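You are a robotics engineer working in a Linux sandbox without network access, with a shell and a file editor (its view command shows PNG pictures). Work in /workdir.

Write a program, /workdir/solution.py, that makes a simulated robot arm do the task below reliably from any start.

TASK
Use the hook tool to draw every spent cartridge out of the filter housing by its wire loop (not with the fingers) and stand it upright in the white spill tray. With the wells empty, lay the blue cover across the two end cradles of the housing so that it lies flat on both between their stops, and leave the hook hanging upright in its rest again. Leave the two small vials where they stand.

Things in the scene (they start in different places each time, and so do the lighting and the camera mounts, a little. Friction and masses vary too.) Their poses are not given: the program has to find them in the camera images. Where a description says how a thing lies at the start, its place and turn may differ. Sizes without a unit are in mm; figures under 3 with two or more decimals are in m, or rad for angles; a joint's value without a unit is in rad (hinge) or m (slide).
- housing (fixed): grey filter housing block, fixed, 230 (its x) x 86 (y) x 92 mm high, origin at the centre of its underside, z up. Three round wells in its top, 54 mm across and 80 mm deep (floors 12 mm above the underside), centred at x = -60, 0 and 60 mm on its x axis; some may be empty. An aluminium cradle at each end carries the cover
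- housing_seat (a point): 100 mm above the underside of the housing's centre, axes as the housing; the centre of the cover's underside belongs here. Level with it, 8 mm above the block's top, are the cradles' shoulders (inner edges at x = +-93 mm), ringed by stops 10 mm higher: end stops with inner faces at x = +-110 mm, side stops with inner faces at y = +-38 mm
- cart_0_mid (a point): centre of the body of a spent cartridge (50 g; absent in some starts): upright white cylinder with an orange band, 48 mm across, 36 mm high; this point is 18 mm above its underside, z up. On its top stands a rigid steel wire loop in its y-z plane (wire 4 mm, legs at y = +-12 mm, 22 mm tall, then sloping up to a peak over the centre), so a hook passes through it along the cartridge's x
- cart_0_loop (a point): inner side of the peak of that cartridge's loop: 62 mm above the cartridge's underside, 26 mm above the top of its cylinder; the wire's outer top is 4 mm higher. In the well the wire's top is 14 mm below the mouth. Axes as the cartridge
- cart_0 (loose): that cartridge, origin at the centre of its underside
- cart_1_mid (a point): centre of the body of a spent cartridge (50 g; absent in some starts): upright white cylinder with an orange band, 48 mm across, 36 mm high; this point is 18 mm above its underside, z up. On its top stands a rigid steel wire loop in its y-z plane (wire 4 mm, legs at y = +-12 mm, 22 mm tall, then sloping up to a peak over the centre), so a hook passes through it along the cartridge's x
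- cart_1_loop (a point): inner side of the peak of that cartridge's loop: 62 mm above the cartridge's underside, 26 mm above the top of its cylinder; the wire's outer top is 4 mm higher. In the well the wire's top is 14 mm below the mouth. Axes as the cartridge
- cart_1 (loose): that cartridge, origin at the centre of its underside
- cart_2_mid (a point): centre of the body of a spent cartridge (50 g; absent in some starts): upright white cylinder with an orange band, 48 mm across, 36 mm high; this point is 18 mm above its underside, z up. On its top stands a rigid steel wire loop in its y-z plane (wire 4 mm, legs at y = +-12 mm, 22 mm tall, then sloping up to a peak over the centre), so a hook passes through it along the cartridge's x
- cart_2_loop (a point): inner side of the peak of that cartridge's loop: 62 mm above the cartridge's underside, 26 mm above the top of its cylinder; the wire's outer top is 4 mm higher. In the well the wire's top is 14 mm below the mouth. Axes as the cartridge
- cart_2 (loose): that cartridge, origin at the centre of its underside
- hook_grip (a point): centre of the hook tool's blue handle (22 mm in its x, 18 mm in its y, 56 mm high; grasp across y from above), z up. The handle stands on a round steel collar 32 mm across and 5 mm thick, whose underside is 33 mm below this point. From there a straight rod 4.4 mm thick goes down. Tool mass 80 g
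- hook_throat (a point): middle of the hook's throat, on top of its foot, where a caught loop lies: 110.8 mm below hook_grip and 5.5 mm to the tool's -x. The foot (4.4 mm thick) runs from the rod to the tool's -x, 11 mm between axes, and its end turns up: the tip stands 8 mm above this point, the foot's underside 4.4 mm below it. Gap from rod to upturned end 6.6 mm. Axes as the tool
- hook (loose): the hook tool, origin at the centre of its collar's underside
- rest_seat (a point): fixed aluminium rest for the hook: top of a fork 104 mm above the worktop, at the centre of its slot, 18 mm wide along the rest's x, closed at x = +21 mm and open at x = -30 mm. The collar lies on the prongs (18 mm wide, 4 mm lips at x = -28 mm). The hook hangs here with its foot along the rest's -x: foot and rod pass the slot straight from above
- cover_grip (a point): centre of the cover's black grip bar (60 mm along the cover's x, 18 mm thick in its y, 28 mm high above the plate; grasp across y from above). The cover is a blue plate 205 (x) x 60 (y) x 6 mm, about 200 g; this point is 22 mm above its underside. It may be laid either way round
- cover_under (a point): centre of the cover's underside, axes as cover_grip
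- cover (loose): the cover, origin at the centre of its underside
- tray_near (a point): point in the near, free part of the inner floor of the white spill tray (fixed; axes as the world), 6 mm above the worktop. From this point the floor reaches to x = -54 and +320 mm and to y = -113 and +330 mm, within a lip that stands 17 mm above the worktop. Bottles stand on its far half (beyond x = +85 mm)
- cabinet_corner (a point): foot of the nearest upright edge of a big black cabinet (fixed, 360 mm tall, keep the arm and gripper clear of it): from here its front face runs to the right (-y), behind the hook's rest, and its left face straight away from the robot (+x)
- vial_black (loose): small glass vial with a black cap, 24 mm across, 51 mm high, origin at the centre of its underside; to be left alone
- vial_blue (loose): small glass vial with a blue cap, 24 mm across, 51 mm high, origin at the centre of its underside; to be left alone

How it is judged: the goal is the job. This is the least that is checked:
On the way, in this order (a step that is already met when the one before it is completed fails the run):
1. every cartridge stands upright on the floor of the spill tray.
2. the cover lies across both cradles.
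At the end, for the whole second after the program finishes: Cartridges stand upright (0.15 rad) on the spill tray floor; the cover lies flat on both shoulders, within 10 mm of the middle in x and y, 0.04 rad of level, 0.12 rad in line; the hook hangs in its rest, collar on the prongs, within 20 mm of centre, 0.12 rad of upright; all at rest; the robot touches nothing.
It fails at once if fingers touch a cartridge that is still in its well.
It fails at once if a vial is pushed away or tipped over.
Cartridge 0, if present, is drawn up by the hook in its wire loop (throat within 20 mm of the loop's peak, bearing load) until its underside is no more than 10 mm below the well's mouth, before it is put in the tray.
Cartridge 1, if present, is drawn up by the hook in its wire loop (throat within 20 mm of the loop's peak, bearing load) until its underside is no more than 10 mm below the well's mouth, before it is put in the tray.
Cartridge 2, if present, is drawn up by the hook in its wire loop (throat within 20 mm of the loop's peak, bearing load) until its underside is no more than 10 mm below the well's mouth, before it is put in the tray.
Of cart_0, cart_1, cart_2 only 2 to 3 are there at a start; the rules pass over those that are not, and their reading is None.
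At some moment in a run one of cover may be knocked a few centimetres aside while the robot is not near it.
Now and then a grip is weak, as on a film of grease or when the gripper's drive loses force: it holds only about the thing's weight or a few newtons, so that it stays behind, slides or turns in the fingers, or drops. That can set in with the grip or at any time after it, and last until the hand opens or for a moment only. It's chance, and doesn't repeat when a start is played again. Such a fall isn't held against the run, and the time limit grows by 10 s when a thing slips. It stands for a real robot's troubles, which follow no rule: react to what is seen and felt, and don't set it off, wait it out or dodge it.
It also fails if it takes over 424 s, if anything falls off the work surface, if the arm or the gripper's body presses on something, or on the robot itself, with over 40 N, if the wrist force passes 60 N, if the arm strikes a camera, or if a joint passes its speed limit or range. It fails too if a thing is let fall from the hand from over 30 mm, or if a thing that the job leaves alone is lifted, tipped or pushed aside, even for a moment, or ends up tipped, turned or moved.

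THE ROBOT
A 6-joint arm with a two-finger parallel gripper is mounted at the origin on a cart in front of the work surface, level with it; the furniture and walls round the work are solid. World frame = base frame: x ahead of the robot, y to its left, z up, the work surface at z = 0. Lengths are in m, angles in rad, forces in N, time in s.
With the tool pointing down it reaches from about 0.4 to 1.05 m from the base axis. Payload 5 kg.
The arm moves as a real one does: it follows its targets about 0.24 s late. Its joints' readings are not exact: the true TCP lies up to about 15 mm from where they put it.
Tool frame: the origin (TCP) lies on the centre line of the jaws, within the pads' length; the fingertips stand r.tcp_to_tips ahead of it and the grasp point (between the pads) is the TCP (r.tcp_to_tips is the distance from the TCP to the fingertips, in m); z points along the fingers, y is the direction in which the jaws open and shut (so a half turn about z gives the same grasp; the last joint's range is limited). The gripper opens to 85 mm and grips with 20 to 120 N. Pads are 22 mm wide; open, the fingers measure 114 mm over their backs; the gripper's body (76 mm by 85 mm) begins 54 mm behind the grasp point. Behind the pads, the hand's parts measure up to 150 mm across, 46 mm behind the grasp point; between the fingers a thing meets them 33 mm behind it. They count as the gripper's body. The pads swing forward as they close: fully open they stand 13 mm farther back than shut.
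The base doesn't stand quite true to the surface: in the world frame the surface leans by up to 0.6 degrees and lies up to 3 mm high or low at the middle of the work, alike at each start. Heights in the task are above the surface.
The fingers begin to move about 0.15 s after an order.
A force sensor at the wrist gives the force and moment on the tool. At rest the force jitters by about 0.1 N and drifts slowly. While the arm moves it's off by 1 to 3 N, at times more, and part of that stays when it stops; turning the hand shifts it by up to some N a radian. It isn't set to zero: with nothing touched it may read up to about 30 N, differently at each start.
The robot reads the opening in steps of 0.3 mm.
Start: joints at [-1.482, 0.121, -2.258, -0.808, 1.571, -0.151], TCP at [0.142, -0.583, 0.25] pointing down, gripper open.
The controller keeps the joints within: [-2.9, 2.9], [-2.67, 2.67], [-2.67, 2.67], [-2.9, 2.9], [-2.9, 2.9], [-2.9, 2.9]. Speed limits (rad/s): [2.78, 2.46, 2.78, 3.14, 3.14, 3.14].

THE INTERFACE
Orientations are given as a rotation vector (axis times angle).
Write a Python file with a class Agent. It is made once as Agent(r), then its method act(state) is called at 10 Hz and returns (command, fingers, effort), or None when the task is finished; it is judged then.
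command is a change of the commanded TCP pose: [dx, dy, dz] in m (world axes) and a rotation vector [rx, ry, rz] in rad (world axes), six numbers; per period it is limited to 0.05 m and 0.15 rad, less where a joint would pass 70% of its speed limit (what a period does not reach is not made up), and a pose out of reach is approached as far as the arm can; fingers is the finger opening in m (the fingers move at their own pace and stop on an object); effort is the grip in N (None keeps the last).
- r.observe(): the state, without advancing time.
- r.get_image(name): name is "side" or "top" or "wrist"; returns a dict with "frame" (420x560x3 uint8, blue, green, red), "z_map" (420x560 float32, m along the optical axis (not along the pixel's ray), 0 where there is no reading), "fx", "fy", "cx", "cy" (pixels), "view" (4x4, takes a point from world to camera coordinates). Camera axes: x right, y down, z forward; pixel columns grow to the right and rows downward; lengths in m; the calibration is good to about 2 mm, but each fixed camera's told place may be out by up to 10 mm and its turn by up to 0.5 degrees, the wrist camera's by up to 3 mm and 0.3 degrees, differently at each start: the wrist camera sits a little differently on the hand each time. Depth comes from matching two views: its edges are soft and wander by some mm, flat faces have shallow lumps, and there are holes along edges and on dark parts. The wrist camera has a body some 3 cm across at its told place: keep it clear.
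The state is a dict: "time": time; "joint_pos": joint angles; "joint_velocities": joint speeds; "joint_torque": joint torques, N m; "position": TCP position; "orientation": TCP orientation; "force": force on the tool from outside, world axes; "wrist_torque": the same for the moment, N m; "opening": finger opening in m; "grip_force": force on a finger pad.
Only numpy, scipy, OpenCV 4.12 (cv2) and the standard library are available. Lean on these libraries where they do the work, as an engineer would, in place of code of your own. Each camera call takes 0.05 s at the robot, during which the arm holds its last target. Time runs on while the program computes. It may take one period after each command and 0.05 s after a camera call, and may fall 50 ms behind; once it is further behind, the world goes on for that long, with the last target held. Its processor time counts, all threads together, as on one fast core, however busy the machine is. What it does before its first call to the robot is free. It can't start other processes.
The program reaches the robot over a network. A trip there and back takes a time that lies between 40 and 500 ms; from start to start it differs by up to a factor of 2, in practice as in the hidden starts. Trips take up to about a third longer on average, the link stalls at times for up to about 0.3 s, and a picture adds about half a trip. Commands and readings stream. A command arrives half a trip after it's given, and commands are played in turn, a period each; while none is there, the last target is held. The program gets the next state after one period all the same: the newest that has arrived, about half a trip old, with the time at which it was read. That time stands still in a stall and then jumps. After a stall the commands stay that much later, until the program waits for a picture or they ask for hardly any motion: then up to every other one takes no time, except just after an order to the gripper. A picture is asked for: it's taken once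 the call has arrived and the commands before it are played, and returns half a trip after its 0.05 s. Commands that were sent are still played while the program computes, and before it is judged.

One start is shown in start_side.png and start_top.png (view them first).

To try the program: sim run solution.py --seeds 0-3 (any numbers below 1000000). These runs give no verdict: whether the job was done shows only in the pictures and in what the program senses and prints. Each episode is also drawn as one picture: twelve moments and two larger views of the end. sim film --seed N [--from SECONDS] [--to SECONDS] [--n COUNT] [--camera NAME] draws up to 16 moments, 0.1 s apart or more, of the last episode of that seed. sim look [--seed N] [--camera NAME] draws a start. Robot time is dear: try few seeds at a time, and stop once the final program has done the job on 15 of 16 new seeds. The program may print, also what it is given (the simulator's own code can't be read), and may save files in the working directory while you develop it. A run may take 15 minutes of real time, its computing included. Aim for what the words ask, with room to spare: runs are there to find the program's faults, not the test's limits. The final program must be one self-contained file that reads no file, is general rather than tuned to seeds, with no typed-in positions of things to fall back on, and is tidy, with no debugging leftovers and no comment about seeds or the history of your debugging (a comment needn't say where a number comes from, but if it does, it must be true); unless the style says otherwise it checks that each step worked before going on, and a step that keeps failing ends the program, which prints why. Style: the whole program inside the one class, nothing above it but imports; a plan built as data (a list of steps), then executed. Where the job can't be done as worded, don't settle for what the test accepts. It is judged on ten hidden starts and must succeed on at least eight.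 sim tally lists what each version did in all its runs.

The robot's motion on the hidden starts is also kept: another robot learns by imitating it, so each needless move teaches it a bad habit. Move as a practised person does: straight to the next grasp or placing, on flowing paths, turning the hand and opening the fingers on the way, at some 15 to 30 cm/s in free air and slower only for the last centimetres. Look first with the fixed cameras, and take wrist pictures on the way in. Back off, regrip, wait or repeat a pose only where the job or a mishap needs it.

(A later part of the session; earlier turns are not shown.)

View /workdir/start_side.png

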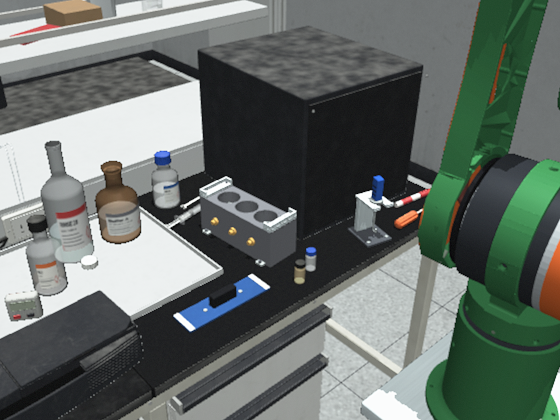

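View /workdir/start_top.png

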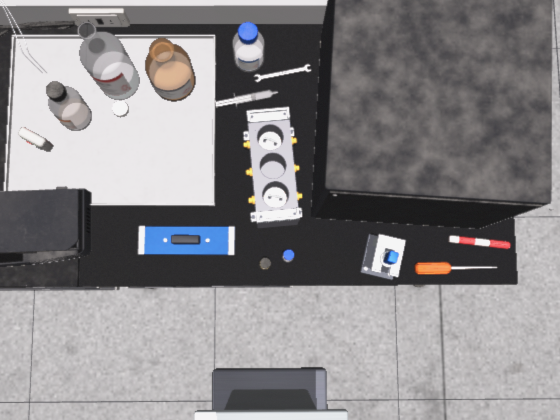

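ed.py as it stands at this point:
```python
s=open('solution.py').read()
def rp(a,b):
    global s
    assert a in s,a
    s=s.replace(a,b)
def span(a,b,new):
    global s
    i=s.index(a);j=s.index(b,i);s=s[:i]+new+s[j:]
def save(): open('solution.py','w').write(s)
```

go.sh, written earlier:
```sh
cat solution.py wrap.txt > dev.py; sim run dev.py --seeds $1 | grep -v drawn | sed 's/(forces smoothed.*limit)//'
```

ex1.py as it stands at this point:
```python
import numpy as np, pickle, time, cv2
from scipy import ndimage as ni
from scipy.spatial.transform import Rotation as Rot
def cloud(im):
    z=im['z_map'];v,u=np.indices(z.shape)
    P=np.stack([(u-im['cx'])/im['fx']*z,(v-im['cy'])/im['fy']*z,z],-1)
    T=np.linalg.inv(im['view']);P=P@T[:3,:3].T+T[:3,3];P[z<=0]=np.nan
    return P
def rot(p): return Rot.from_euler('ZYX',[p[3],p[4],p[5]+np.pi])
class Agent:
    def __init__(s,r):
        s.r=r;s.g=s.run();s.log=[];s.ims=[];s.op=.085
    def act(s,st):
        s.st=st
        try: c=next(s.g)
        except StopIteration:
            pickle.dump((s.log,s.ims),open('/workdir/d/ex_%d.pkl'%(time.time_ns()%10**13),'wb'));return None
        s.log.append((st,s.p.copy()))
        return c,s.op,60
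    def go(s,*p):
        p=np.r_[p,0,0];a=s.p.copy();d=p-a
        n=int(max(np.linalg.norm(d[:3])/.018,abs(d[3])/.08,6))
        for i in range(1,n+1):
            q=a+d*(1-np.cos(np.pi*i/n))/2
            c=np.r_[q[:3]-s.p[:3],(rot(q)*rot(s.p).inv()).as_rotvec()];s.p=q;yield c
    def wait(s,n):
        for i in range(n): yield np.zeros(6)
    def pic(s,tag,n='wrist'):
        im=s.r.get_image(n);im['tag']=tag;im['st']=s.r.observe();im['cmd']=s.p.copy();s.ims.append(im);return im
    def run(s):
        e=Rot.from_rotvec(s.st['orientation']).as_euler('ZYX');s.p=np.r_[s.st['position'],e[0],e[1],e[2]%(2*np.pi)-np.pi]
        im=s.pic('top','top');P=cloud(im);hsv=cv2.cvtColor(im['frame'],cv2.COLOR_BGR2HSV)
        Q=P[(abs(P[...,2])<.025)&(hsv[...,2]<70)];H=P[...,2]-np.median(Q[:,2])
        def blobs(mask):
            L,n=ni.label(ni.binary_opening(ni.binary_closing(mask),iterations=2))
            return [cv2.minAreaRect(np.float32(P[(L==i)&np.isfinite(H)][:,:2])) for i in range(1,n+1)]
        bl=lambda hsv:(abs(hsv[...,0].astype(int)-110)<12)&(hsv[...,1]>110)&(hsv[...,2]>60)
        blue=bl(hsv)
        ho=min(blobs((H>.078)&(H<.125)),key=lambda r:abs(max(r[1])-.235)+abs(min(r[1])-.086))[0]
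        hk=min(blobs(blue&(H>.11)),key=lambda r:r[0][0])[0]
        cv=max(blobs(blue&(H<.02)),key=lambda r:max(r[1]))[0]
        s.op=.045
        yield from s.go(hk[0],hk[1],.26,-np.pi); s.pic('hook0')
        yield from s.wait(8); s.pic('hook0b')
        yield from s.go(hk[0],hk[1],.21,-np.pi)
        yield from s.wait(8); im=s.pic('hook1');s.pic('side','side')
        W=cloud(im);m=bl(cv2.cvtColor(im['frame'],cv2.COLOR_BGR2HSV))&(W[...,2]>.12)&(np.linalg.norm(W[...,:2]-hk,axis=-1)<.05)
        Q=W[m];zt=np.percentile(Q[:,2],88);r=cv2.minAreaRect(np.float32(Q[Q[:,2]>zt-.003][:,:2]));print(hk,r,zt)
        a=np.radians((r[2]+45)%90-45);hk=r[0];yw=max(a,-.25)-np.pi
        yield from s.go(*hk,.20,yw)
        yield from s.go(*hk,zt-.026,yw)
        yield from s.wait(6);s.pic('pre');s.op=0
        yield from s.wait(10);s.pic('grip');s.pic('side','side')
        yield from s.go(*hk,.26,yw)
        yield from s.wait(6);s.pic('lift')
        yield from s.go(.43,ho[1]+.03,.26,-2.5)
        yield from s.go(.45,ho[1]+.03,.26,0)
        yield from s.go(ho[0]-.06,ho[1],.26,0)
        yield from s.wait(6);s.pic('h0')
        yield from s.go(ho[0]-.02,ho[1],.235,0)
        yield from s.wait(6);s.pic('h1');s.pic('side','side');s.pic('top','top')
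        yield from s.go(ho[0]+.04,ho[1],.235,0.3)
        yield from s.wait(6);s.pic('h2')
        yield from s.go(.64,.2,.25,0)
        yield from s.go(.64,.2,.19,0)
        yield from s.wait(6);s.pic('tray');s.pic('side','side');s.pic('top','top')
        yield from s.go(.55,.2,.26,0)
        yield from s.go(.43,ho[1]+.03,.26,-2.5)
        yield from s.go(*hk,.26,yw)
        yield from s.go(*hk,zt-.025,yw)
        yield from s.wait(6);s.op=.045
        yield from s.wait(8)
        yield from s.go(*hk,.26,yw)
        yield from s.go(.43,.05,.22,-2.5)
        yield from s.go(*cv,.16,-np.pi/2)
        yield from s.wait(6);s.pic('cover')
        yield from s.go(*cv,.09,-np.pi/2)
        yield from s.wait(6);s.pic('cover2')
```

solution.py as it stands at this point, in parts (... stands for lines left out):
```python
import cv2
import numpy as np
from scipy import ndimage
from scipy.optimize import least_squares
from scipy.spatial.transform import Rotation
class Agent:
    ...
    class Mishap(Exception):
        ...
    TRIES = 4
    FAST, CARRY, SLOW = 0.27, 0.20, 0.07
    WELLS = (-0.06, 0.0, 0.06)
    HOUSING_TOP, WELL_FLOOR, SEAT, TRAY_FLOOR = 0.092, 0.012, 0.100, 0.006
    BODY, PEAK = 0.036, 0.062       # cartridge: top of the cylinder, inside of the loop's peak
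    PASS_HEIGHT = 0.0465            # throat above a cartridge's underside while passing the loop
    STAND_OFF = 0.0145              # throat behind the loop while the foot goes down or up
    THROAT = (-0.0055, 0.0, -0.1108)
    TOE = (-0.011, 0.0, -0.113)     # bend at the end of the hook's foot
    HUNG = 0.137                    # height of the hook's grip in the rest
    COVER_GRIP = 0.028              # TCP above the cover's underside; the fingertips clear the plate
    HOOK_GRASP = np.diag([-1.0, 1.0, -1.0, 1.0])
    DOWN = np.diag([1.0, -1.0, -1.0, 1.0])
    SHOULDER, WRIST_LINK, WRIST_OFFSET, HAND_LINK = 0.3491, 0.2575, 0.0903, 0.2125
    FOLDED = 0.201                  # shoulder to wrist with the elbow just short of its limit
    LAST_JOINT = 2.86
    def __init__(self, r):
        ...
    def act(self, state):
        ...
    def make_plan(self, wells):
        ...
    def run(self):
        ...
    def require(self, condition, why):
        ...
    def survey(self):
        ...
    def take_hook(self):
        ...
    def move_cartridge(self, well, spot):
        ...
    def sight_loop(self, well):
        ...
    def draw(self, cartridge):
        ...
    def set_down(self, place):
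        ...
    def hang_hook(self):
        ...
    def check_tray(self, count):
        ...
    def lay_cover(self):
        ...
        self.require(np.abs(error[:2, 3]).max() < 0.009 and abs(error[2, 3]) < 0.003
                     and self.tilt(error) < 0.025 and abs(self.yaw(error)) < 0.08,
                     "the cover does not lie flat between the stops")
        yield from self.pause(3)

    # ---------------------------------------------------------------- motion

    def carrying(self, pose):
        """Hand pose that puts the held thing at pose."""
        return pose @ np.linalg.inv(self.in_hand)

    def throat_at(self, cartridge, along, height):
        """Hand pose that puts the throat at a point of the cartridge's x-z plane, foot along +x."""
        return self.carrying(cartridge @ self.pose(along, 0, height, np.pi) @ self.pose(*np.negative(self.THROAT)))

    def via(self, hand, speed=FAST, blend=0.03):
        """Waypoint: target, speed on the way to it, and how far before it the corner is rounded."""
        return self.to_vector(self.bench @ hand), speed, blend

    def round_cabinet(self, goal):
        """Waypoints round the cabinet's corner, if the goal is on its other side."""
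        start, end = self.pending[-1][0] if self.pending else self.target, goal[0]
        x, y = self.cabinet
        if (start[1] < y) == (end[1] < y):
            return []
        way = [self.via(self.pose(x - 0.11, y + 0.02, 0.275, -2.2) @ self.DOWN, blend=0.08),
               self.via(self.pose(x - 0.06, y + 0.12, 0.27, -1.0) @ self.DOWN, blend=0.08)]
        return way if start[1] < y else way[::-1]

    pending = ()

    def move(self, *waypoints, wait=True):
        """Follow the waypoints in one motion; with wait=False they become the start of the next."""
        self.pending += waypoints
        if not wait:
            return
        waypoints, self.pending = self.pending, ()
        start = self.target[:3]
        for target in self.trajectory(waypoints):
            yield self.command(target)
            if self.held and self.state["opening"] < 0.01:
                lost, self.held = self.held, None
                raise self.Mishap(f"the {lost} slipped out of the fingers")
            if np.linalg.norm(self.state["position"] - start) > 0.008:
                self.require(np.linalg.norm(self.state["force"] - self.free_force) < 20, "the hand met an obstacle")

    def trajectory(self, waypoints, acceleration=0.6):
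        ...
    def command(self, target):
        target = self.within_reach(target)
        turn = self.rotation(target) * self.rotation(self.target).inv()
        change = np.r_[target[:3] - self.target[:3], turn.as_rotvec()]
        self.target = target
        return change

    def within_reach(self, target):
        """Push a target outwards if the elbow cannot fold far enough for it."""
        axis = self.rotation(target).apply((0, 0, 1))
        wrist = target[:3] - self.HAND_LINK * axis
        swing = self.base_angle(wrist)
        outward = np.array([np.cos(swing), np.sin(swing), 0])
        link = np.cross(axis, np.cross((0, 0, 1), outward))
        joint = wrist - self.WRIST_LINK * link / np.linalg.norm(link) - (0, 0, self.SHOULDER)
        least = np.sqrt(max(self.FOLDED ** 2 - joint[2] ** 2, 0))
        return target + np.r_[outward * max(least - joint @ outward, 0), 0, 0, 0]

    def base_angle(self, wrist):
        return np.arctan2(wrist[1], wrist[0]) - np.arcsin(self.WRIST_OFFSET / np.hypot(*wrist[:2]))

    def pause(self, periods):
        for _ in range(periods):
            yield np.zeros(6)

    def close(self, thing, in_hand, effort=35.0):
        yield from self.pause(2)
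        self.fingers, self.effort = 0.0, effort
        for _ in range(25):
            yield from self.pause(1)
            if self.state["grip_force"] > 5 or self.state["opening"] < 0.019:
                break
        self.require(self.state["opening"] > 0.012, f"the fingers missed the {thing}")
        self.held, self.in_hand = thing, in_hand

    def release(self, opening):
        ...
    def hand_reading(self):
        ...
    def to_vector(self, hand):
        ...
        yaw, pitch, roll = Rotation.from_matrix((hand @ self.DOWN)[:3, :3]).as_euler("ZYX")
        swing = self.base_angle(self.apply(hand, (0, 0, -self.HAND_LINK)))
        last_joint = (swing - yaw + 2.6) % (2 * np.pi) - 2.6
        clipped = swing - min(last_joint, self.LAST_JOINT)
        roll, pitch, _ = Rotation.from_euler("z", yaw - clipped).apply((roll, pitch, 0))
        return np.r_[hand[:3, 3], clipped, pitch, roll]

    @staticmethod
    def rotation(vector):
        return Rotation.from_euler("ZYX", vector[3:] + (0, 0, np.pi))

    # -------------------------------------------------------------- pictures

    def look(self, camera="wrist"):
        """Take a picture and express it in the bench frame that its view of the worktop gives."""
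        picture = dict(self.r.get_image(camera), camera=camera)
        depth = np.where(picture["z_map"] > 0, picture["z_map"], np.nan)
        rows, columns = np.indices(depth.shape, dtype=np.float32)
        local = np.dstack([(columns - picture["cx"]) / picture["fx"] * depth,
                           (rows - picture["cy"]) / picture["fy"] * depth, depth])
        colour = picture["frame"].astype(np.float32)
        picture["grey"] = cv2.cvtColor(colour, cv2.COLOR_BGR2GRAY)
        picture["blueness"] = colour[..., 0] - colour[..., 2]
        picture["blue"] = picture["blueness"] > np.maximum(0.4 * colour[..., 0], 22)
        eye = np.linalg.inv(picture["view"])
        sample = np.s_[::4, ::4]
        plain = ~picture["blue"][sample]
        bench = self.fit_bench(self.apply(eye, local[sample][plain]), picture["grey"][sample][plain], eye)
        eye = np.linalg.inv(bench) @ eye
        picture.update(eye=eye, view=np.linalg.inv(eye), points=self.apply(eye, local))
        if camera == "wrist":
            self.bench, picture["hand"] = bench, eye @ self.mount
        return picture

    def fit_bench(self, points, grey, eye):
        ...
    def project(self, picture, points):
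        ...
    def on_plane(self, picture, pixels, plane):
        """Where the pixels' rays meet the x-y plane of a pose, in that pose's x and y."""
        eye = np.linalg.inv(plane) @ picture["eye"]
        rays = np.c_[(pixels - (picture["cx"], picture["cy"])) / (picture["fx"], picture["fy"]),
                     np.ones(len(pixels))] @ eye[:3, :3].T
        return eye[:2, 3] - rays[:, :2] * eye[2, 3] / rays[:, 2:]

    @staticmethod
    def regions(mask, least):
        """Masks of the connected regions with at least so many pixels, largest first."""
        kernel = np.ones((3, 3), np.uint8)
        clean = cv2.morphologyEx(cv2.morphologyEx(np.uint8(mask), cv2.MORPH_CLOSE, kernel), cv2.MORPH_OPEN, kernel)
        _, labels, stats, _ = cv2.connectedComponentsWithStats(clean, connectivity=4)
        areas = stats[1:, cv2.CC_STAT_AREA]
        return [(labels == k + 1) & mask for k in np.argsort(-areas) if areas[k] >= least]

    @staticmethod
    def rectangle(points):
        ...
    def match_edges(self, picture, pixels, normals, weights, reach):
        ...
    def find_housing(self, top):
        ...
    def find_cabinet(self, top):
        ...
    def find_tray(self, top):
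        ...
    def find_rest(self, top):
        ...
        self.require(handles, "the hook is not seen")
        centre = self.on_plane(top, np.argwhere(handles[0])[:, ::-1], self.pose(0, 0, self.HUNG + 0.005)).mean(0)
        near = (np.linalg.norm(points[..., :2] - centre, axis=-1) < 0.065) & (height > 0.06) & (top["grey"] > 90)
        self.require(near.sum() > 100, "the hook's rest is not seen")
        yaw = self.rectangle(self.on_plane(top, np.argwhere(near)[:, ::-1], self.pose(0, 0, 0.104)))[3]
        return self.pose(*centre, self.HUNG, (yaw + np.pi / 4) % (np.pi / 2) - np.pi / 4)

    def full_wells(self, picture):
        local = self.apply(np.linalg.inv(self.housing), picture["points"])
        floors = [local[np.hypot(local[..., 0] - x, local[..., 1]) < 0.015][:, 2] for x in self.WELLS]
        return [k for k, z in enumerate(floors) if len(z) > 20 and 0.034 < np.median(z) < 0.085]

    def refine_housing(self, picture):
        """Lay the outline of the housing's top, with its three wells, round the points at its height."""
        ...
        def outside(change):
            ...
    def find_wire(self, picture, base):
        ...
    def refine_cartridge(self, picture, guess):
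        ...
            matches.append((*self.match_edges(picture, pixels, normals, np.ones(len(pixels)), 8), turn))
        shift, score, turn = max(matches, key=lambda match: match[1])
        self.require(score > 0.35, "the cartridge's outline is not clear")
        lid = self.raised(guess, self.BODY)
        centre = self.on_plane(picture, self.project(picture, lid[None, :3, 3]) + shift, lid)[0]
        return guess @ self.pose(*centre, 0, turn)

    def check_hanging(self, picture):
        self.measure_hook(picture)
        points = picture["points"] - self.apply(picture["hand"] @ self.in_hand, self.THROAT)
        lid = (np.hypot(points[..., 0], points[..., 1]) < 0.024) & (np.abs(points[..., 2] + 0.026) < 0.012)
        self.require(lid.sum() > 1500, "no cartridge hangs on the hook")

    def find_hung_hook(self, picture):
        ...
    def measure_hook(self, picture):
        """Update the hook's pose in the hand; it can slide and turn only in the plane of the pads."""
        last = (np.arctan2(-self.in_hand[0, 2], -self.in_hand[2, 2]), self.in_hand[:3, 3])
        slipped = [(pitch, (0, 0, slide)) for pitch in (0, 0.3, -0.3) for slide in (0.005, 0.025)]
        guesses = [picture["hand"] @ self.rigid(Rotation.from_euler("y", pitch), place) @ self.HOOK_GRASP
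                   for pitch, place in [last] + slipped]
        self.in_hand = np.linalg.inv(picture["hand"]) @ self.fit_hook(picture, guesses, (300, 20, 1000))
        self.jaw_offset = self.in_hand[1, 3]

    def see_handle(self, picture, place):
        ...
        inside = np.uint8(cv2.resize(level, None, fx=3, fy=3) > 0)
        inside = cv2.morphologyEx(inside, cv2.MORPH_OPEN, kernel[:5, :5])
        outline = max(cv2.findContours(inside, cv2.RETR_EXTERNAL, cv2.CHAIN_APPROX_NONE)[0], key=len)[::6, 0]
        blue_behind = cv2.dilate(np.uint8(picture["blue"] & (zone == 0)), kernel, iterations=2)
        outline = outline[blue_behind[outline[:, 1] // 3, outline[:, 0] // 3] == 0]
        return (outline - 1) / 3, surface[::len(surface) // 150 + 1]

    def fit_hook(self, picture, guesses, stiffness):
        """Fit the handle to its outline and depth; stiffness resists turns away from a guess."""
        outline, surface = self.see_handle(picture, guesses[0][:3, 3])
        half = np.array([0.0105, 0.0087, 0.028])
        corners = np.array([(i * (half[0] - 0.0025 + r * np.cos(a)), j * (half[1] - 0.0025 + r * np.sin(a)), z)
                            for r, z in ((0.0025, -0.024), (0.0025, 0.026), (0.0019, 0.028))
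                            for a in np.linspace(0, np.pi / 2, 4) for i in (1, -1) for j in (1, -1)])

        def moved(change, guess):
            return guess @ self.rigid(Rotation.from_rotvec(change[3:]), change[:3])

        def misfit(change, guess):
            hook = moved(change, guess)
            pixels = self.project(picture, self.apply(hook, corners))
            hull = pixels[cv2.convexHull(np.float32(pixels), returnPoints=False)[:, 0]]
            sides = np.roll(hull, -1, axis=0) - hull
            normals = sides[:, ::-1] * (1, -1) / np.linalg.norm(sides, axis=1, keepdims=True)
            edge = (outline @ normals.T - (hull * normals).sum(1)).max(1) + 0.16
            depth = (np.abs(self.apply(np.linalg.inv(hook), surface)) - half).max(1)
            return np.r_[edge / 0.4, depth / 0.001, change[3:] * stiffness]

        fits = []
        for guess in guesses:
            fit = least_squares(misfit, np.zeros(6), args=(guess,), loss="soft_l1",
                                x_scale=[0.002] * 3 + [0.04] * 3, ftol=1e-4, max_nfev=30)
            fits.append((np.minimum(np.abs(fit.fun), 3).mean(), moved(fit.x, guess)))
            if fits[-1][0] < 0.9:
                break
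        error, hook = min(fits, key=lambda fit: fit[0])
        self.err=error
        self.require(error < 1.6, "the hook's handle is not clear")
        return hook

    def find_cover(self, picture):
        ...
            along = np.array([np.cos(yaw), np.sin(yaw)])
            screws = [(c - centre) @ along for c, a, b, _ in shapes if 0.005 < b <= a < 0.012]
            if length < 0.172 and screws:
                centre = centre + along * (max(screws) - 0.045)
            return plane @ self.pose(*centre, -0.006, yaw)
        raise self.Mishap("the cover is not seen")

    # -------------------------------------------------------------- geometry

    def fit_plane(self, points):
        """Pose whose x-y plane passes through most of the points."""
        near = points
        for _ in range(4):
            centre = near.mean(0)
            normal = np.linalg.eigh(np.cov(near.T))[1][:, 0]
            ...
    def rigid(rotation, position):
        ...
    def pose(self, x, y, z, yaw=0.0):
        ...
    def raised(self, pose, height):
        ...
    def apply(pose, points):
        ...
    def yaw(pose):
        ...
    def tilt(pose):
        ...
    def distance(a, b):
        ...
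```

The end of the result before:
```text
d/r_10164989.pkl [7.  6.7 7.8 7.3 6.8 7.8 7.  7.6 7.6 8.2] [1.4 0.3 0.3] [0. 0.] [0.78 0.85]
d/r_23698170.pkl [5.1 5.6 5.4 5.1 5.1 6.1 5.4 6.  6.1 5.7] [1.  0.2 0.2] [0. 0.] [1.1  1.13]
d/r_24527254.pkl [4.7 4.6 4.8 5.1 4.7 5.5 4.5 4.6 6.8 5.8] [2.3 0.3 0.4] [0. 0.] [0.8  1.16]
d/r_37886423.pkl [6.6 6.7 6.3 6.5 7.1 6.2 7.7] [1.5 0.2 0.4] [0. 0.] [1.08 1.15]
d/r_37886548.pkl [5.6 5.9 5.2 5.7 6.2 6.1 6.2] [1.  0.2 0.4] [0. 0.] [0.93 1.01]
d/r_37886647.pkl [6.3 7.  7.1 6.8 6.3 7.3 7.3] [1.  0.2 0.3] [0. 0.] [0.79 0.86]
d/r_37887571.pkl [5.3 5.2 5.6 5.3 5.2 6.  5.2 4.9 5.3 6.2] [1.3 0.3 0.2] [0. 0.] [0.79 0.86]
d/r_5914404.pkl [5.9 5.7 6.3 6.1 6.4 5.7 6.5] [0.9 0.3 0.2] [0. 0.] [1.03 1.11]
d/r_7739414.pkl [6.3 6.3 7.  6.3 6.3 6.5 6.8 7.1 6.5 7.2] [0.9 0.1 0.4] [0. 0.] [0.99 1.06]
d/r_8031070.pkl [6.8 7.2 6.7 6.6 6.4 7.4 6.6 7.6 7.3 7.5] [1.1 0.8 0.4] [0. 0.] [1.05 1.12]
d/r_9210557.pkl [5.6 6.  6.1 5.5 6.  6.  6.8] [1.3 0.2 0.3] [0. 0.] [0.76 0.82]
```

```bash
cd /workdir; python3 - <<'E'
from ed import *
rp("        self.err=error\n","");rp("(300, 20, 1000)","(200, 20, 200)");rp("fits[-1][0] < 0.9","fits[-1][0] < 1.2")
rp("    pending = ()\n\n","")
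span("    TRIES = 4","    def carrying",'''    TRIES = 5
    FAST, CARRY, SLOW, TOUCH = 0.27, 0.20, 0.07, 0.035

    WELLS = (-0.06, 0.0, 0.06)
    HOUSING_TOP, WELL_FLOOR, SEAT, TRAY_FLOOR = 0.092, 0.012, 0.100, 0.006
    BODY, PEAK = 0.036, 0.062       # cartridge: top of the cylinder, inside of the loop's peak
    PASS_HEIGHT = 0.0465            # throat above a cartridge's underside while passing the loop
    STAND_OFF = 0.0145              # throat behind the loop while the foot goes down or up
    THROAT = (-0.0055, 0.0, -0.1108)
    HUNG = 0.137                    # height of the hook's grip in the rest
    COVER_GRIP = 0.029              # TCP above the cover's underside; the fingertips clear the plate
    HOOK_GRASP = np.diag([-1.0, 1.0, -1.0, 1.0])
    DOWN = np.diag([1.0, -1.0, -1.0, 1.0])

    SHOULDER, WRIST_LINK, WRIST_OFFSET, HAND_LINK = 0.3491, 0.2575, 0.0903, 0.2125
    FOLDED = 0.201                  # shoulder to wrist with the elbow just short of its limit
    LAST_JOINT = 2.86
    HAND_BOXES = [((0, 0, -0.065), (0.022, 0.074, 0.032)),      # knuckles, body, camera: centre, half size
                  ((0, 0, -0.160), (0.046, 0.050, 0.108)),
                  ((0.078, 0.013, -0.124), (0.025, 0.025, 0.025))]

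    def __init__(self, r):
        self.r = r
        self.state = self.free_force = None
        self.target = None          # commanded x, y, z, yaw, pitch, roll
        self.pending = ()           # waypoints that open the next motion
        self.fingers, self.effort = 0.085, 30.0
        self.bench = np.eye(4)
        self.mount = None           # hand frame to wrist camera frame
        self.jaw_offset = 0.0       # where the wrist camera sees the middle of the jaws, in the hand's y
        self.top_shift = np.zeros(2)    # from the top camera's places to the wrist camera's
        self.held = self.in_hand = None
        self.maybe_hooked = False
        self.first_view = self.top_housing = None
        self.housing = self.cabinet = self.tray = self.cover = self.rest = None
        self.housing_bench = self.rest_bench = None
        self.spots, self.loop_yaw = {}, {}
        self.plan = [("survey the bench", self.survey, ())]
        self.program = self.run()

    def act(self, state):
        self.state = state
        command = next(self.program, None)
        return None if command is None else (command, self.fingers, self.effort)

    # ------------------------------------------------------------------ plan

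    def make_plan(self, wells):
        return [
            ("take the hook", self.take_hook, ()),
            *[(f"move cartridge {well} to the tray", self.move_cartridge, (well,)) for well in wells],
            ("hang up the hook", self.hang_hook, ()),
            ("check the wells and the tray", self.check_cartridges, ()),
            ("lay the cover", self.lay_cover, ()),
            ("check the tray once more", self.check_tray, ()),
        ]

    def run(self):
        while self.plan:
            name, step, args = self.plan.pop(0)
            for attempt in range(self.TRIES):
                try:
                    if attempt:
                        yield from self.back_away()
                    yield from step(*args) or ()
                    break
                except self.Mishap as why:
                    print(f"{self.state['time']:.1f} s, {name}: {why}")
            else:
                print(f"Giving up: could not {name} in {self.TRIES} tries.")
                return
        print("Job done.")

    def require(self, condition, why):
        if not condition:
            raise self.Mishap(why)

    def if_seen(self, find, *args):
        try:
            return find(*args)
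        except self.Mishap:
            return None

    # ----------------------------------------------------------------- steps

    def survey(self):
        self.target, self.free_force = self.to_vector(self.hand_reading()), self.state["force"]
        self.mount = self.r.get_image("wrist")["view"] @ self.hand_reading()
        top = self.first_view = self.look("top")
        self.housing = self.top_housing = self.find_housing(top)
        self.cabinet = self.find_cabinet(top)
        self.tray = self.find_tray(top)
        self.rest = self.find_rest(top)
        wells = self.full_wells(top, self.housing)
        self.require(wells, "no cartridge is seen in the housing")
        self.spots = {well: self.tray + (0.075, 0.065 + 0.075 * k) for k, well in enumerate(reversed(wells))}
        self.plan += self.make_plan(wells)

    def take_hook(self):
        hook = yield from self.sight_hook()
        grasp = hook @ self.HOOK_GRASP
        yield from self.move(self.via(self.raised(grasp, 0.05), blend=0.015),
                             self.via(self.raised(grasp, 0.014), 0.1), self.via(grasp, self.TOUCH))
        yield from self.close("hook", self.HOOK_GRASP)
        self.pending = (self.via(self.carrying(self.raised(self.rest, 0.05)), self.CARRY),
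                        self.via(self.carrying(self.raised(self.rest, 0.135)), self.CARRY, blend=0.04))

    def sight_hook(self):
        """Pose of the hook in its rest, seen from above; a hook that has fallen is put back first."""
        self.fingers = 0.045
        if self.rest_bench is not None:
            self.bench = self.rest_bench
        yield from self.travel(self.raised(self.rest, 0.08) @ self.HOOK_GRASP)
        picture = self.look()
        if self.rest_bench is None:
            self.rest, self.rest_bench = self.find_hung_hook(picture), self.bench
            return self.rest
        hook = self.if_seen(self.find_hung_hook, picture)
        if hook is None:
            yield from self.retrieve_hook(picture)
            yield from self.move(self.via(self.raised(self.rest, 0.08) @ self.HOOK_GRASP))
            hook = self.find_hung_hook(self.look())
        return hook

    def move_cartridge(self, well):
        if not (self.held == "hook" and self.maybe_hooked and self.is_hanging(self.look())):
            if self.held == "hook" and not self.grip_is_sound():
                yield from self.hang_hook()
            if self.held != "hook":
                yield from self.take_hook()
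            cartridge = yield from self.sight_cartridge(well)
            if cartridge is None:
                return      # it fell on the way; check_cartridges finds it
            yield from self.draw(cartridge)
        yield from self.set_down(self.pose(*self.spots[well] + self.top_shift, self.TRAY_FLOOR, self.loop_yaw[well]))

    def sight_cartridge(self, well):
        """Pose of the cartridge in a well, seen with the hook just above it; None if the well is empty."""
        if self.housing_bench is not None:
            self.bench = self.housing_bench
        guess = self.pose(*self.well_floor(well), self.loop_yaw.get(well, self.yaw(self.housing)))
        yield from self.travel(self.throat_at(guess, -self.STAND_OFF, 0.115))
        picture = self.look()
        self.measure_hook(picture)
        self.require(self.grip_is_sound(), "the hook has slipped in the fingers")
        self.housing, self.housing_bench = self.refine_housing(picture), self.bench
        self.top_shift = self.housing[:2, 3] - self.top_housing[:2, 3]
        if well not in self.full_wells(picture, self.housing):
            return None
        wires = {other: self.find_wire(picture, self.well_floor(other)) for other in range(well, 3)}
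        self.loop_yaw.update({other: yaw for other, yaw in wires.items() if yaw is not None})
        self.require(well in self.loop_yaw, "the loop is not seen")
        return self.refine_cartridge(picture, self.pose(*self.well_floor(well), self.loop_yaw[well]))

    def draw(self, cartridge):
        """Down beside the loop, through it, and up until the cartridge is clear of the well."""
        self.maybe_hooked = True
        yield from self.move(
            self.via(self.throat_at(cartridge, -self.STAND_OFF, 0.094), self.CARRY, blend=0.008),
            self.via(self.throat_at(cartridge, -self.STAND_OFF, self.PASS_HEIGHT), self.SLOW, blend=0.001),
            self.via(self.throat_at(cartridge, 0.001, self.PASS_HEIGHT), self.TOUCH, blend=0.001),
            self.via(self.throat_at(cartridge, 0.001, self.PEAK + 0.005), 0.04),
            self.via(self.throat_at(cartridge, 0.0, self.PEAK + 0.105), 0.13))
        self.require(self.is_hanging(self.look()), "the hook missed the loop")

    def set_down(self, place):
        """Stand the hanging cartridge at a place, then sink, back out of the loop and rise."""
        carry = self.PEAK + self.HOUSING_TOP + 0.02
        yield from self.move(self.via(self.throat_at(place, 0, carry), self.CARRY, blend=0.05),
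                             self.via(self.throat_at(place, 0, self.PEAK + 0.03), self.CARRY))
        self.require(self.is_hanging(self.look()), "the cartridge has come off the hook")
        clear = -self.STAND_OFF - 0.004
        self.pending = (self.via(self.throat_at(place, 0, self.PEAK + 0.006), self.SLOW),
                        self.via(self.throat_at(place, 0, self.PASS_HEIGHT), self.TOUCH, blend=0.001),
                        self.via(self.throat_at(place, clear, self.PASS_HEIGHT), 0.05, blend=0.003),
                        self.via(self.throat_at(place, clear, 0.145), self.CARRY, blend=0.05))
        self.maybe_hooked = False

    def hang_hook(self):
        if self.held == "hook":
            self.bench = self.rest_bench
            yield from self.travel(self.carrying(self.raised(self.rest, 0.115)))
            self.measure_hook(self.look())
            self.bench = self.rest_bench
            yield from self.move(self.via(self.carrying(self.raised(self.rest, 0.095)), 0.13, blend=0.008),
                                 self.via(self.carrying(self.raised(self.rest, 0.015)), 0.13),
                                 self.via(self.carrying(self.rest), self.TOUCH))
            yield from self.release(0.045)
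        hook = yield from self.sight_hook()
        self.require(self.distance(hook, self.rest) < 0.015, "the hook is not in the middle of its rest")

    def check_cartridges(self):
        top = self.look("top")
        for well in self.full_wells(top, self.top_housing):
            self.spots.setdefault(well, self.tray + (0.075, 0.215))
            yield from self.move_cartridge(well)
            yield from self.hang_hook()
            raise self.Mishap(f"well {well} was not empty")
        yield from self.check_tray(top)
        self.cover = self.if_seen(self.find_cover, top)

    def check_tray(self, top=None):
        seen = self.find_cartridges(top or self.look("top"))
        for well, spot in self.spots.items():
            if not any(np.linalg.norm(place[:2] - spot) < 0.02 for place in seen):
                strays = [place for place in seen
                          if all(np.linalg.norm(place[:2] - other) >= 0.02 for other in self.spots.values())]
                self.require(strays, f"cartridge {well} is nowhere to be seen")
                yield from self.retrieve_cartridge(well, min(strays, key=lambda p: np.linalg.norm(p[:2] - spot)))
                yield from self.travel(self.raised(self.housing, 0.25) @ self.DOWN)
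                raise self.Mishap(f"cartridge {well} was not at its place in the tray")

    def lay_cover(self):
        cover = yield from self.sight_cover()
        grip = self.raised(self.DOWN, self.COVER_GRIP) @ self.pose(0, -self.jaw_offset, 0)
        grasp = cover @ grip
        yield from self.move(self.via(grasp @ self.pose(0, 0, -0.055), blend=0.025),
                             self.via(grasp @ self.pose(0, 0, -0.018), 0.12), self.via(grasp, self.TOUCH))
        self.cover = None
        yield from self.close("cover", np.linalg.inv(grip), 45.0)
        lift = self.via(self.raised(grasp, 0.15 - cover[2, 3]), self.CARRY, blend=0.04)
        self.bench = self.housing_bench
        seat = self.raised(self.housing, self.SEAT)
        side = np.clip(cover[1, 3] - seat[1, 3], 0, 0.04)
        yield from self.move(lift, self.via(self.carrying(seat @ self.pose(0, side, 0.045)), blend=0.04),
                             self.via(self.carrying(self.raised(seat, 0.03)), self.CARRY))
        picture = self.look()
        self.in_hand = np.linalg.inv(picture["hand"]) @ self.find_cover(picture)
        yield from self.move(self.via(self.carrying(self.raised(seat, 0.018)), self.SLOW, blend=0.005),
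                             self.via(self.carrying(self.raised(seat, 0.0005)), self.TOUCH))
        yield from self.release(0.045)
        yield from self.move(self.via(self.raised(seat, 0.13) @ self.DOWN))
        self.cover = self.find_cover(self.look())
        error = np.linalg.inv(seat) @ self.cover
        self.require(np.abs(error[:2, 3]).max() < 0.008 and abs(error[2, 3]) < 0.003
                     and self.tilt(error) < 0.025 and abs(self.yaw(error)) < 0.08,
                     "the cover does not lie flat between the stops")

    def sight_cover(self):
        """Pose of the cover from above, with the fingers narrow enough to miss a tray lip beside it."""
        if self.held == "cover":
            yield from self.move(self.via(self.carrying(self.raised(self.housing, self.SEAT + 0.04))),
                                 self.via(self.carrying(self.raised(self.housing, self.SEAT + 0.014)), self.TOUCH))
            yield from self.release(0.045)
            yield from self.back_away()
        self.fingers = 0.032
        for camera in ("wrist", "side", "top"):
            if self.cover is None:
                self.cover = self.if_seen(self.find_cover, self.look(camera))
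        self.require(self.cover is not None, "the cover is not seen")
        for _ in range(3):
            expected, self.cover = self.cover, None
            hover = self.pose(*expected[:3, 3] + (0, 0, 0.13), self.yaw(expected)) @ self.DOWN
            if np.linalg.norm(self.target[:2] - hover[:2, 3]) > 0.08:
                self.pending += (self.via(self.raised(hover, 0.06), blend=0.1),)
            yield from self.move(self.via(hover))
            self.cover = self.find_cover(self.look())
            if self.distance(self.cover, expected) < 0.045:
                return self.cover
        raise self.Mishap("the cover is not where it was seen")

    def grip_is_sound(self):
        return self.state["grip_force"] > 8 and self.in_hand[2, 3] < 0.018 and abs(self.in_hand[0, 2]) < 0.12

    def well_floor(self, well):
        return self.apply(self.housing, (self.WELLS[well], 0, self.WELL_FLOOR))

    # -------------------------------------------------------- after a mishap

    def back_away(self):
        height = 0.31 if self.held == "hook" and self.maybe_hooked else 0.22
        if self.target[2] < height - 0.01:
            yield from self.move((np.r_[self.target[:2], height, self.target[3:]], 0.15, 0))

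    def inspect(self, place):
        """Wrist picture of a place from above, with the camera turned away from the cabinet."""
        x, y = self.cabinet
        if place[0] - x > y - place[1] - 0.1:
            hover = self.pose(place[0] - 0.02, max(place[1], y + 0.11), 0.2, 0.0)
        else:
            hover = self.pose(min(place[0] + 0.02, x - 0.085), place[1], 0.2, -2.8)
        yield from self.travel(self.raised(hover, max(place[2] - 0.06, 0)) @ self.DOWN)
        return self.look()

    def retrieve_hook(self, view_of_rest):
        """Pick up the fallen hook, slide it into the rest from the open end and turn its foot outwards."""
        place = self.if_seen(self.find_stray_handle, view_of_rest)
        if place is None:
            place = self.find_stray_handle(self.look("top")) + np.r_[self.top_shift, 0]
        self.fingers = 0.04
        picture = yield from self.inspect(place)
        hook = self.find_fallen_hook(picture, place)
        entry = [self.apply(self.rest, offset) for offset in ((-0.055, 0, 0.14), (-0.055, 0, 0.012), (0, 0, 0.012))]
        hung = yield from self.stand_up("hook", picture, hook, np.arange(4) * np.pi / 2, entry + [self.rest[:3, 3]])
        low, high, yaw = -3.35, -2.1, self.yaw(hung)
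        while abs(turn := self.wrap(self.yaw(self.rest) - yaw)) > 0.25:
            sign, first = (1, low) if turn > 0 else (-1, high)
            square = first + sign * ((sign * (yaw - first) + 0.5) % (np.pi / 2) - 0.5)
            start, end = np.clip((square, square + turn), low, high)
            grasp, turned = (self.pose(*self.rest[:3, 3], angle) @ self.DOWN for angle in (start, end))
            yield from self.move(self.via(self.raised(grasp, 0.07), blend=0.015),
                                 self.via(self.raised(grasp, 0.014), 0.1), self.via(grasp, self.TOUCH))
            yield from self.close("hook", self.HOOK_GRASP)
            yield from self.move(self.via(self.raised(turned, 0.001)))
            yield from self.release(0.04)
            self.pending = (self.via(self.raised(turned, 0.07), blend=0.015),)
            yaw += end - square

    def retrieve_cartridge(self, well, place):
        """Stand a cartridge that has left the hook early in the tray, with the fingers."""
        self.fingers = 0.068
        picture = yield from self.inspect(place + np.r_[self.top_shift, 0])
        body = self.find_fallen_cartridge(picture, place[:2] + self.top_shift)
        in_tray = (place[:2] > self.tray + 0.02).all() and abs(body[2, 3] - self.TRAY_FLOOR - 0.018) < 0.002
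        if in_tray and self.tilt(body) < 0.1:
            self.spots[well] = place[:2]
            return
        way_in = [np.r_[self.spots[well] + self.top_shift, z] for z in (0.2, 0.045, self.TRAY_FLOOR + 0.02)]
        yield from self.stand_up("cartridge", picture, body, np.arange(12) * np.pi / 6, way_in)

    def stand_up(self, thing, picture, pose, sides, way_in):
        """Grasp a fallen thing at a slant, carry it upright along way_in and let go; returns its pose."""
        opening = self.fingers
        in_hand, yaw = self.choose_grasp(picture, pose, sides, way_in)
        grasp = pose @ np.linalg.inv(in_hand)
        near = grasp @ self.pose(0, 0, -0.05)
        yield from self.move(self.via(self.raised(near, 0.25 - near[2, 3])), self.via(near, self.CARRY, blend=0.015),
                             self.via(grasp, self.TOUCH))
        yield from self.close(thing, in_hand)
        lift = self.via(self.raised(grasp, 0.28 - grasp[2, 3]), 0.15)
        if thing == "hook":
            self.bench = self.rest_bench
        yield from self.move(lift, self.via(self.carrying(self.pose(*way_in[0], yaw)), 0.15))
        if thing == "hook":
            picture = self.look()
            hook = self.if_seen(self.fit_hook, picture, [picture["hand"] @ in_hand], (20, 20, 20))
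            self.in_hand = in_hand if hook is None else np.linalg.inv(picture["hand"]) @ hook
            self.bench = self.rest_bench
        yield from self.move(*[self.via(self.carrying(self.pose(*place, yaw)), speed, blend=0.005)
                               for place, speed in zip(way_in[1:], (0.12, self.TOUCH, self.TOUCH))])
        yield from self.release(opening)
        standing = self.pose(*way_in[-1], yaw)
        away = self.carrying(standing) @ self.pose(0, 0, -0.06)
        yield from self.move(self.via(away, 0.1, blend=0.01), self.via(self.raised(away, 0.24 - away[2, 3]), 0.15))
        return standing

    def choose_grasp(self, picture, pose, sides, way_in):
        """The thing's pose in the hand and its final yaw that slant the hand least on a clear path."""
        close = picture["points"][::4, ::4].reshape(-1, 3)
        local = self.apply(np.linalg.inv(pose), close)
        own = (np.hypot(local[:, 0], local[:, 1]) < self.fingers / 2 - 0.002) & (np.abs(local[:, 2]) < 0.05)
        fixed = self.first_view["points"][::2, ::2].reshape(-1, 3)
        roof = fixed[np.abs(fixed[:, 2] - 0.36) < 0.015]
        roof = roof[(roof[:, 0] < self.cabinet[0] + 0.01) | (roof[:, 1] > self.cabinet[1] - 0.03)][::2]
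        obstacles = np.vstack([close[(close[:, 2] < picture["hand"][2, 3] - 0.04) & ~own],
                               fixed[(fixed[:, 2] > 0.02) & (fixed[:, 2] < 0.34)
                                     & (np.linalg.norm(fixed[:, :2] - self.rest[:2, 3], axis=1) > 0.05)],
                               *[roof - (0, 0, drop) for drop in np.arange(0, 0.36, 0.03)]])
        options = []
        for side in sides:
            for slant in np.radians(np.arange(-90, 91, 10)):
                for back in (0.002, 0.009, 0.016):
                    turn = self.rigid(Rotation.from_euler("ZY", (side, slant)), (0, 0, 0))
                    grip = turn @ self.DOWN @ self.pose(0, -self.jaw_offset, -back)
                    grasp = pose @ grip
                    if abs(slant) < 1.1 and self.tilt(grasp) < 1.0 and self.fits(self.to_vector(grasp), obstacles):
                        options.append((self.tilt(grasp) ** 2 + slant ** 2 + 10 * back, grip))
        for _, grip in sorted(options, key=lambda option: option[0])[:30]:
            near = pose @ grip @ self.pose(0, 0, -0.05)
            for yaw in np.radians(np.arange(0, 360, 15)):
                hands = [near, self.raised(near, 0.28 - near[2, 3])] + [self.pose(*p, yaw) @ grip for p in way_in]
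                path = [self.to_vector(hand) for hand in reversed(hands)]
                if all(self.fits(target, obstacles) for a, b in zip(path, path[1:]) for target in np.linspace(a, b, 6)):
                    return np.linalg.inv(grip), yaw
        raise self.Mishap("there is no room to pick it up")

    def fits(self, target, obstacles):
        """Whether the arm reaches a target at ease, with the hand clear of the obstacle points."""
        hand = self.rigid(self.rotation(target), target[:3])
        joint, outward = self.wrist_joint(target)
        last_joint = np.arctan2(outward[1], outward[0]) - target[3]
        if (joint @ outward < 0.12 or joint[2] < -0.2 or np.hypot(joint @ outward, joint[2]) < self.FOLDED
                or abs(last_joint) > 2.6):
            return False
        local = self.apply(np.linalg.inv(hand), obstacles)
        fingers = [((0, side * (self.fingers / 2 + 0.005), -0.008), (0.012, 0.006, 0.028)) for side in (1, -1)]
        lowest = hand[2, 3] + 0.019 * hand[2, 2] - 0.011 * abs(hand[2, 0]) - 0.03 * abs(hand[2, 1])
        floor = self.TRAY_FLOOR if (target[:2] > self.tray).all() else 0
        return lowest > floor + 0.002 and all((np.abs(local - centre) < half).all(1).sum() < 3
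                                              for centre, half in fingers + self.HAND_BOXES)

    # ---------------------------------------------------------------- motion

''')
span("    def round_cabinet","        start = self.target[:3]",'''    def travel(self, hand):
        """Move to a hand pose, round the cabinet's corner if the hand has to turn about on the way."""
        goal = self.via(hand)
        start = self.pending[-1][0] if self.pending else self.target
        x, y = self.cabinet
        way = [self.via(self.pose(x - 0.105, y + 0.02, 0.275, -2.2) @ self.DOWN, blend=0.08),
               self.via(self.pose(x - 0.055, y + 0.12, 0.27, -1.0) @ self.DOWN, blend=0.08)]
        least, most = sorted((start[3], goal[0][3]))
        way = [w for w in way if least < w[0][3] < most and max(start[1], goal[0][1]) > y]
        yield from self.move(*(way if start[3] == least else way[::-1]), goal)

    def move(self, *waypoints):
        """Follow the pending and the given waypoints in one motion, minding the grip and the force."""
        waypoints, self.pending = self.pending + waypoints, ()
''')
span("    def within_reach","        least = np.sqrt",'''    def wrist_joint(self, target):
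        """Place of the fourth joint relative to the shoulder, and the direction the arm points in."""
        axis = self.rotation(target).apply((0, 0, 1))
        wrist = target[:3] - self.HAND_LINK * axis
        swing = self.base_angle(wrist)
        outward = np.array([np.cos(swing), np.sin(swing), 0])
        link = np.cross(axis, np.cross((0, 0, 1), outward))
        return wrist - self.WRIST_LINK * link / np.linalg.norm(link) - (0, 0, self.SHOULDER), outward

    def within_reach(self, target):
        """Push a target outwards if the elbow cannot fold far enough for it."""
        joint, outward = self.wrist_joint(target)
''')
rp("in_hand, effort=35.0","in_hand, effort=30.0")
rp("""    def full_wells(self, picture):
        local = self.apply(np.linalg.inv(self.housing), picture["points"])""","""    def full_wells(self, picture, housing):
        local = self.apply(np.linalg.inv(housing), picture["points"])""")
rp("    def check_hanging(self, picture):\n",'''    def is_hanging(self, picture):
        """Whether a cartridge's top is seen under the throat; also updates the hook's pose in the hand."""
''')
rp('''self.require(lid.sum() > 1500, "no cartridge hangs on the hook")''',"return lid.sum() > 1500")
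rp("    # -------------------------------------------------------------- geometry\n",'''    def find_cartridges(self, top):
        """Tops of the bright things of a cartridge's size that were not there at the start."""
        height = top["points"][..., 2]
        before = np.nan_to_num(self.first_view["points"][..., 2])
        new = (height - before > 0.022) & (height < 0.16) & (top["grey"] > 70) & ~top["blue"]
        return [np.median(top["points"][region], axis=0) for region in self.regions(new, 150)]

    def find_stray_handle(self, picture):
        """Place of a blue thing of the handle's size where nothing blue was at the start."""
        before = self.first_view["points"][self.first_view["blue"]]
        before = before[(before[:, 2] > 0.025) & (np.linalg.norm(before[:, :2] - self.rest[:2, 3], axis=1) > 0.04)]
        for region in self.regions(picture["blue"] & np.isfinite(picture["points"][..., 2]), 60):
            points = picture["points"][region]
            centre, length, width, _ = self.rectangle(points)
            if length < 0.08 and 0.015 < width < 0.045 and (np.linalg.norm(before[:, :2] - centre, axis=1) > 0.02).all():
                return np.median(points, axis=0)
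        raise self.Mishap("the hook is neither in its rest nor to be seen on the bench")

    def find_fallen_hook(self, picture, place):
        _, surface = self.see_handle(picture, place)
        centre, axis = surface.mean(0), np.linalg.eigh(np.cov(surface.T))[1][:, 2]
        points = picture["points"][np.linalg.norm(picture["points"] - centre, axis=-1) < 0.14]
        rod = [(0, 0, z) for z in np.linspace(-0.045, -0.11, 14)]
        hooks = []
        for up in (axis, -axis):
            lying = Rotation.align_vectors([up, (0, 0, 1)], [(0, 0, 1), (1, 0, 0)], [np.inf, 1])[0]
            for roll in (0, np.pi / 2):
                guess = self.rigid(lying, centre - lying.apply((0.009, 0, 0))) @ self.pose(0, 0, 0, roll)
                hooks.append(guess)
        hook = self.fit_hook(picture, hooks, (1, 1, 1), good=0)

        def support(pose, part, radius):
            local = self.apply(np.linalg.inv(pose), points)
            return [(np.linalg.norm(local - point, axis=1) < radius).sum() for point in part]

        flipped = hook @ self.pose(0, 0, 0.004) @ self.DOWN
        hook = max((hook, flipped), key=lambda h: np.count_nonzero(support(h, rod, 0.005)) + 200 * min(
            self.apply(h, rod[-1])[2] - 0.012, 0))
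        turns = [hook @ self.pose(0, 0, 0, angle) for angle in (0, np.pi)]
        return max(turns, key=lambda h: support(h, [(-0.012, 0, -0.108)], 0.005)[0] + 5 * h[2, 0])

    def find_fallen_cartridge(self, picture, place):
        """Pose of the middle of a cartridge that stands or lies near a place."""
        near = np.linalg.norm(picture["points"][..., :2] - place, axis=-1) < 0.045
        near &= picture["points"][..., 2] < picture["hand"][2, 3] - 0.04
        points, colours = picture["points"][near], picture["blueness"][near]
        self.require(len(points) > 500, "the cartridge is not seen")
        level = np.median(points[np.linalg.norm(points[:, :2] - place, axis=1) < 0.018, 2])
        upper = points[:, 2] > level - 0.018
        points, orange = points[upper], colours[upper] < -50
        centre, _, width, _ = self.rectangle(points[np.abs(points[:, 2] - level) < 0.0015])
        if width > 0.043:
            return self.pose(*centre, level - 0.018)
        self.require(orange.sum() > 30, "the cartridge's band is not seen")

        def lying(p):
            return self.rigid(Rotation.from_euler("ZY", (p[0], np.pi / 2)), (*place, p[1])) @ self.pose(0, p[2], 0)

        def off_side(p):
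            return np.linalg.norm(self.apply(np.linalg.inv(lying(p)), points)[:, :2], axis=1) - 0.024

        start = (self.rectangle(points[orange])[3] + np.pi / 2, level - 0.022, 0)
        fit = least_squares(off_side, start, loss="cauchy", f_scale=0.001, x_scale=(30, 1, 1))
        along = self.apply(np.linalg.inv(lying(fit.x)), points)[:, 2]
        middle = np.percentile(along[np.abs(fit.fun) < 0.0015], (2, 98)).mean()
        body = lying(fit.x) @ self.pose(0, 0, middle)
        return body if np.median(along[orange]) > middle else body @ self.DOWN

    # -------------------------------------------------------------- geometry
''')
rp("guesses, stiffness):\n        \"\"\"Fit the handle to its outline and depth; stiffness resists turns away from a guess.","guesses, stiffness, good=1.2):\n        \"\"\"Fit the handle to outline and depth from each guess until one is good; stiffness resists turns.")
rp("fits[-1][0] < 1.2","fits[-1][0] < good")
rp("    @staticmethod\n    def tilt","    @staticmethod\n    def wrap(angle):\n        return (angle + np.pi) % (2 * np.pi) - np.pi\n\n    @staticmethod\n    def tilt")
rp("dict(self.r.get_image(camera), camera=camera)","dict(self.r.get_image(camera))")
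save()
w=open('wrap.txt').read()
w=w.replace(";return im\n",";f=open('/workdir/d/s_%s.pkl'%s.id,'ab');pickle.dump(s.ims[-1],f);f.close();return im\n")
open('wrap.txt','w').write(w)
E
df -h . | tail -1; bash go.sh 5,12-22
```

```text
/dev/vda        252G  2.7G   79G   4% /
seed 5: ran (72.63 s, 0.29 s of it while the program computed)
  peaks : {'wrist_N': 45.81, 'joint_speed': 0.43}
  printed:
    id 29014858
    10.0 throat [  6.2  -0.2 113.3]
    46.8 GRIP 36.5 0.0176
    47.1 throat [  5.7  -0.3 115.4]
    58.5 s, check the wells and the tray: well 1 was not empty
    Job done.
    end 70.3
seed 12: ran (73.65 s, 0.17 s of it while the program computed)
  peaks : {'wrist_N': 13.16, 'joint_speed': 0.42}
  printed:
    id 29390632
    9.8 throat [  6.2  -1.6 113.2]
    58.7 s, check the wells and the tray: well 1 was not empty
    Job done.
    end 71.0
seed 13: ran (105.78 s, 0.3 s of it while the program computed)
  peaks : {'wrist_N': 14.13, 'joint_speed': 0.43}
  printed:
    id 29335573
    10.2 throat [  5.2   1.  113.9]
    44.5 s, check the wells and the tray: well 0 was not empty
    49.7 s, check the wells and the tray: the hook slipped out of the fingers
    64.4 s, check the wells and the tray: well 0 was not empty
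    79.4 s, check the wells and the tray: well 0 was not empty
    103.6 s, check the wells and the tray: well 0 was not empty
    Giving up: could not check the wells and the tray in 5 tries.
    end 103.6
seed 14: ran (72.26 s, 0.17 s of it while the program computed)
  peaks : {'wrist_N': 14.06, 'joint_speed': 0.44}
  printed:
    id 29413635
    10.0 throat [ 6.800e+00 -1.000e-01  1.129e+02]
    58.0 s, check the wells and the tray: well 1 was not empty
    Job done.
    end 69.8
seed 15: ran (68.59 s, 1.07 s of it while the program computed)
  peaks : {'wrist_N': 15.45, 'joint_speed': 0.39}
  printed:
    id 59554225
    10.8 throat [  7.7  -4.5 114. ]
    43.5 throat [  6.   -3.7 113.9]
    52.9 s, check the wells and the tray: well 1 was not empty
    Job done.
    end 65.8
seed 16: ran (81.52 s, 0.15 s of it while the program computed)
  peaks : {'wrist_N': 32.86, 'joint_speed': 0.41}
  printed:
    id 61326159
    10.3 throat [  5.5  -1.6 114. ]
    36.0 GRIP 19.1 0.0179
    47.6 throat [  8.1  -1.3 114. ]
    51.0 s, check the wells and the tray: well 2 was not empty
    54.8 s, lay the cover: the cover is not seen
    62.1 GRIP 21.1 0.0176
    62.2 GRIP 8.7 0.0176
    62.2 s, lay the cover: the cover slipped out of the fingers
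    68.2 s, lay the cover: the cover slipped out of the fingers
    Job done.
    end 78.9
seed 17: ran (115.78 s, 0.38 s of it while the program computed)
  peaks : {'wrist_N': 13.39, 'joint_speed': 0.41}
  printed:
    id 61902491
    7.0 throat [  6.   -2.  115.1]
    57.6 s, check the wells and the tray: well 1 was not empty
    71.7 s, check the wells and the tray: well 1 was not empty
    85.7 s, check the wells and the tray: well 1 was not empty
    99.8 s, check the wells and the tray: well 1 was not empty
    113.8 s, check the wells and the tray: well 1 was not empty
    Giving up: could not check the wells and the tray in 5 tries.
    end 113.8
seed 18: ran (49.69 s, 0.2 s of it while the program computed)
  peaks : {'wrist_N': 14.03, 'joint_speed': 0.39}
  printed:
    id 34421340
    10.4 throat [  6.1  -0.3 113.8]
    Job done.
    end 47.2
seed 19: ran (81.54 s, 0.07 s of it while the program computed)
  peaks : {'wrist_N': 14.83, 'joint_speed': 0.43}
  printed:
    id 6663674
    10.2 throat [  6.3  -2.7 113.3]
    32.6 s, check the wells and the tray: the hook slipped out of the fingers
    46.8 s, check the wells and the tray: well 0 was not empty
    51.3 s, check the wells and the tray: the hook slipped out of the fingers
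    65.5 s, check the wells and the tray: well 0 was not empty
    79.6 s, check the wells and the tray: well 0 was not empty
    Giving up: could not check the wells and the tray in 5 tries.
    end 79.6
seed 20: ran (79.09 s, 0.42 s of it while the program computed)
  peaks : {'wrist_N': 14.16, 'joint_speed': 0.4}
  printed:
    id 39620486
    10.0 throat [  6.2  -0.9 113.8]
    59.5 s, check the wells and the tray: well 1 was not empty
    66.6 s, lay the cover: the cover slipped out of the fingers
    Job done.
    end 76.7
seed 21: ran (60.13 s, 0.05 s of it while the program computed)
  peaks : {'wrist_N': 13.71, 'joint_speed': 0.42}
  printed:
    id 63819253
    9.6 throat [  4.3  -1.3 115.1]
    37.7 throat [  6.1  -1.1 114.9]
    46.5 s, check the wells and the tray: well 1 was not empty
    Job done.
    end 57.8
seed 22: ran (91.76 s, 0.12 s of it while the program computed)
  peaks : {'wrist_N': 14.12, 'joint_speed': 0.43}
  printed:
    id 72709807
    10.4 throat [  6.2  -0.5 113.9]
    41.2 s, check the wells and the tray: well 0 was not empty
    46.0 s, check the wells and the tray: the hook slipped out of the fingers
    60.6 s, check the wells and the tray: well 0 was not empty
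    75.2 s, check the wells and the tray: well 0 was not empty
    89.8 s, check the wells and the tray: well 0 was not empty
    Giving up: could not check the wells and the tray in 5 tries.
    end 89.8
12 run
```

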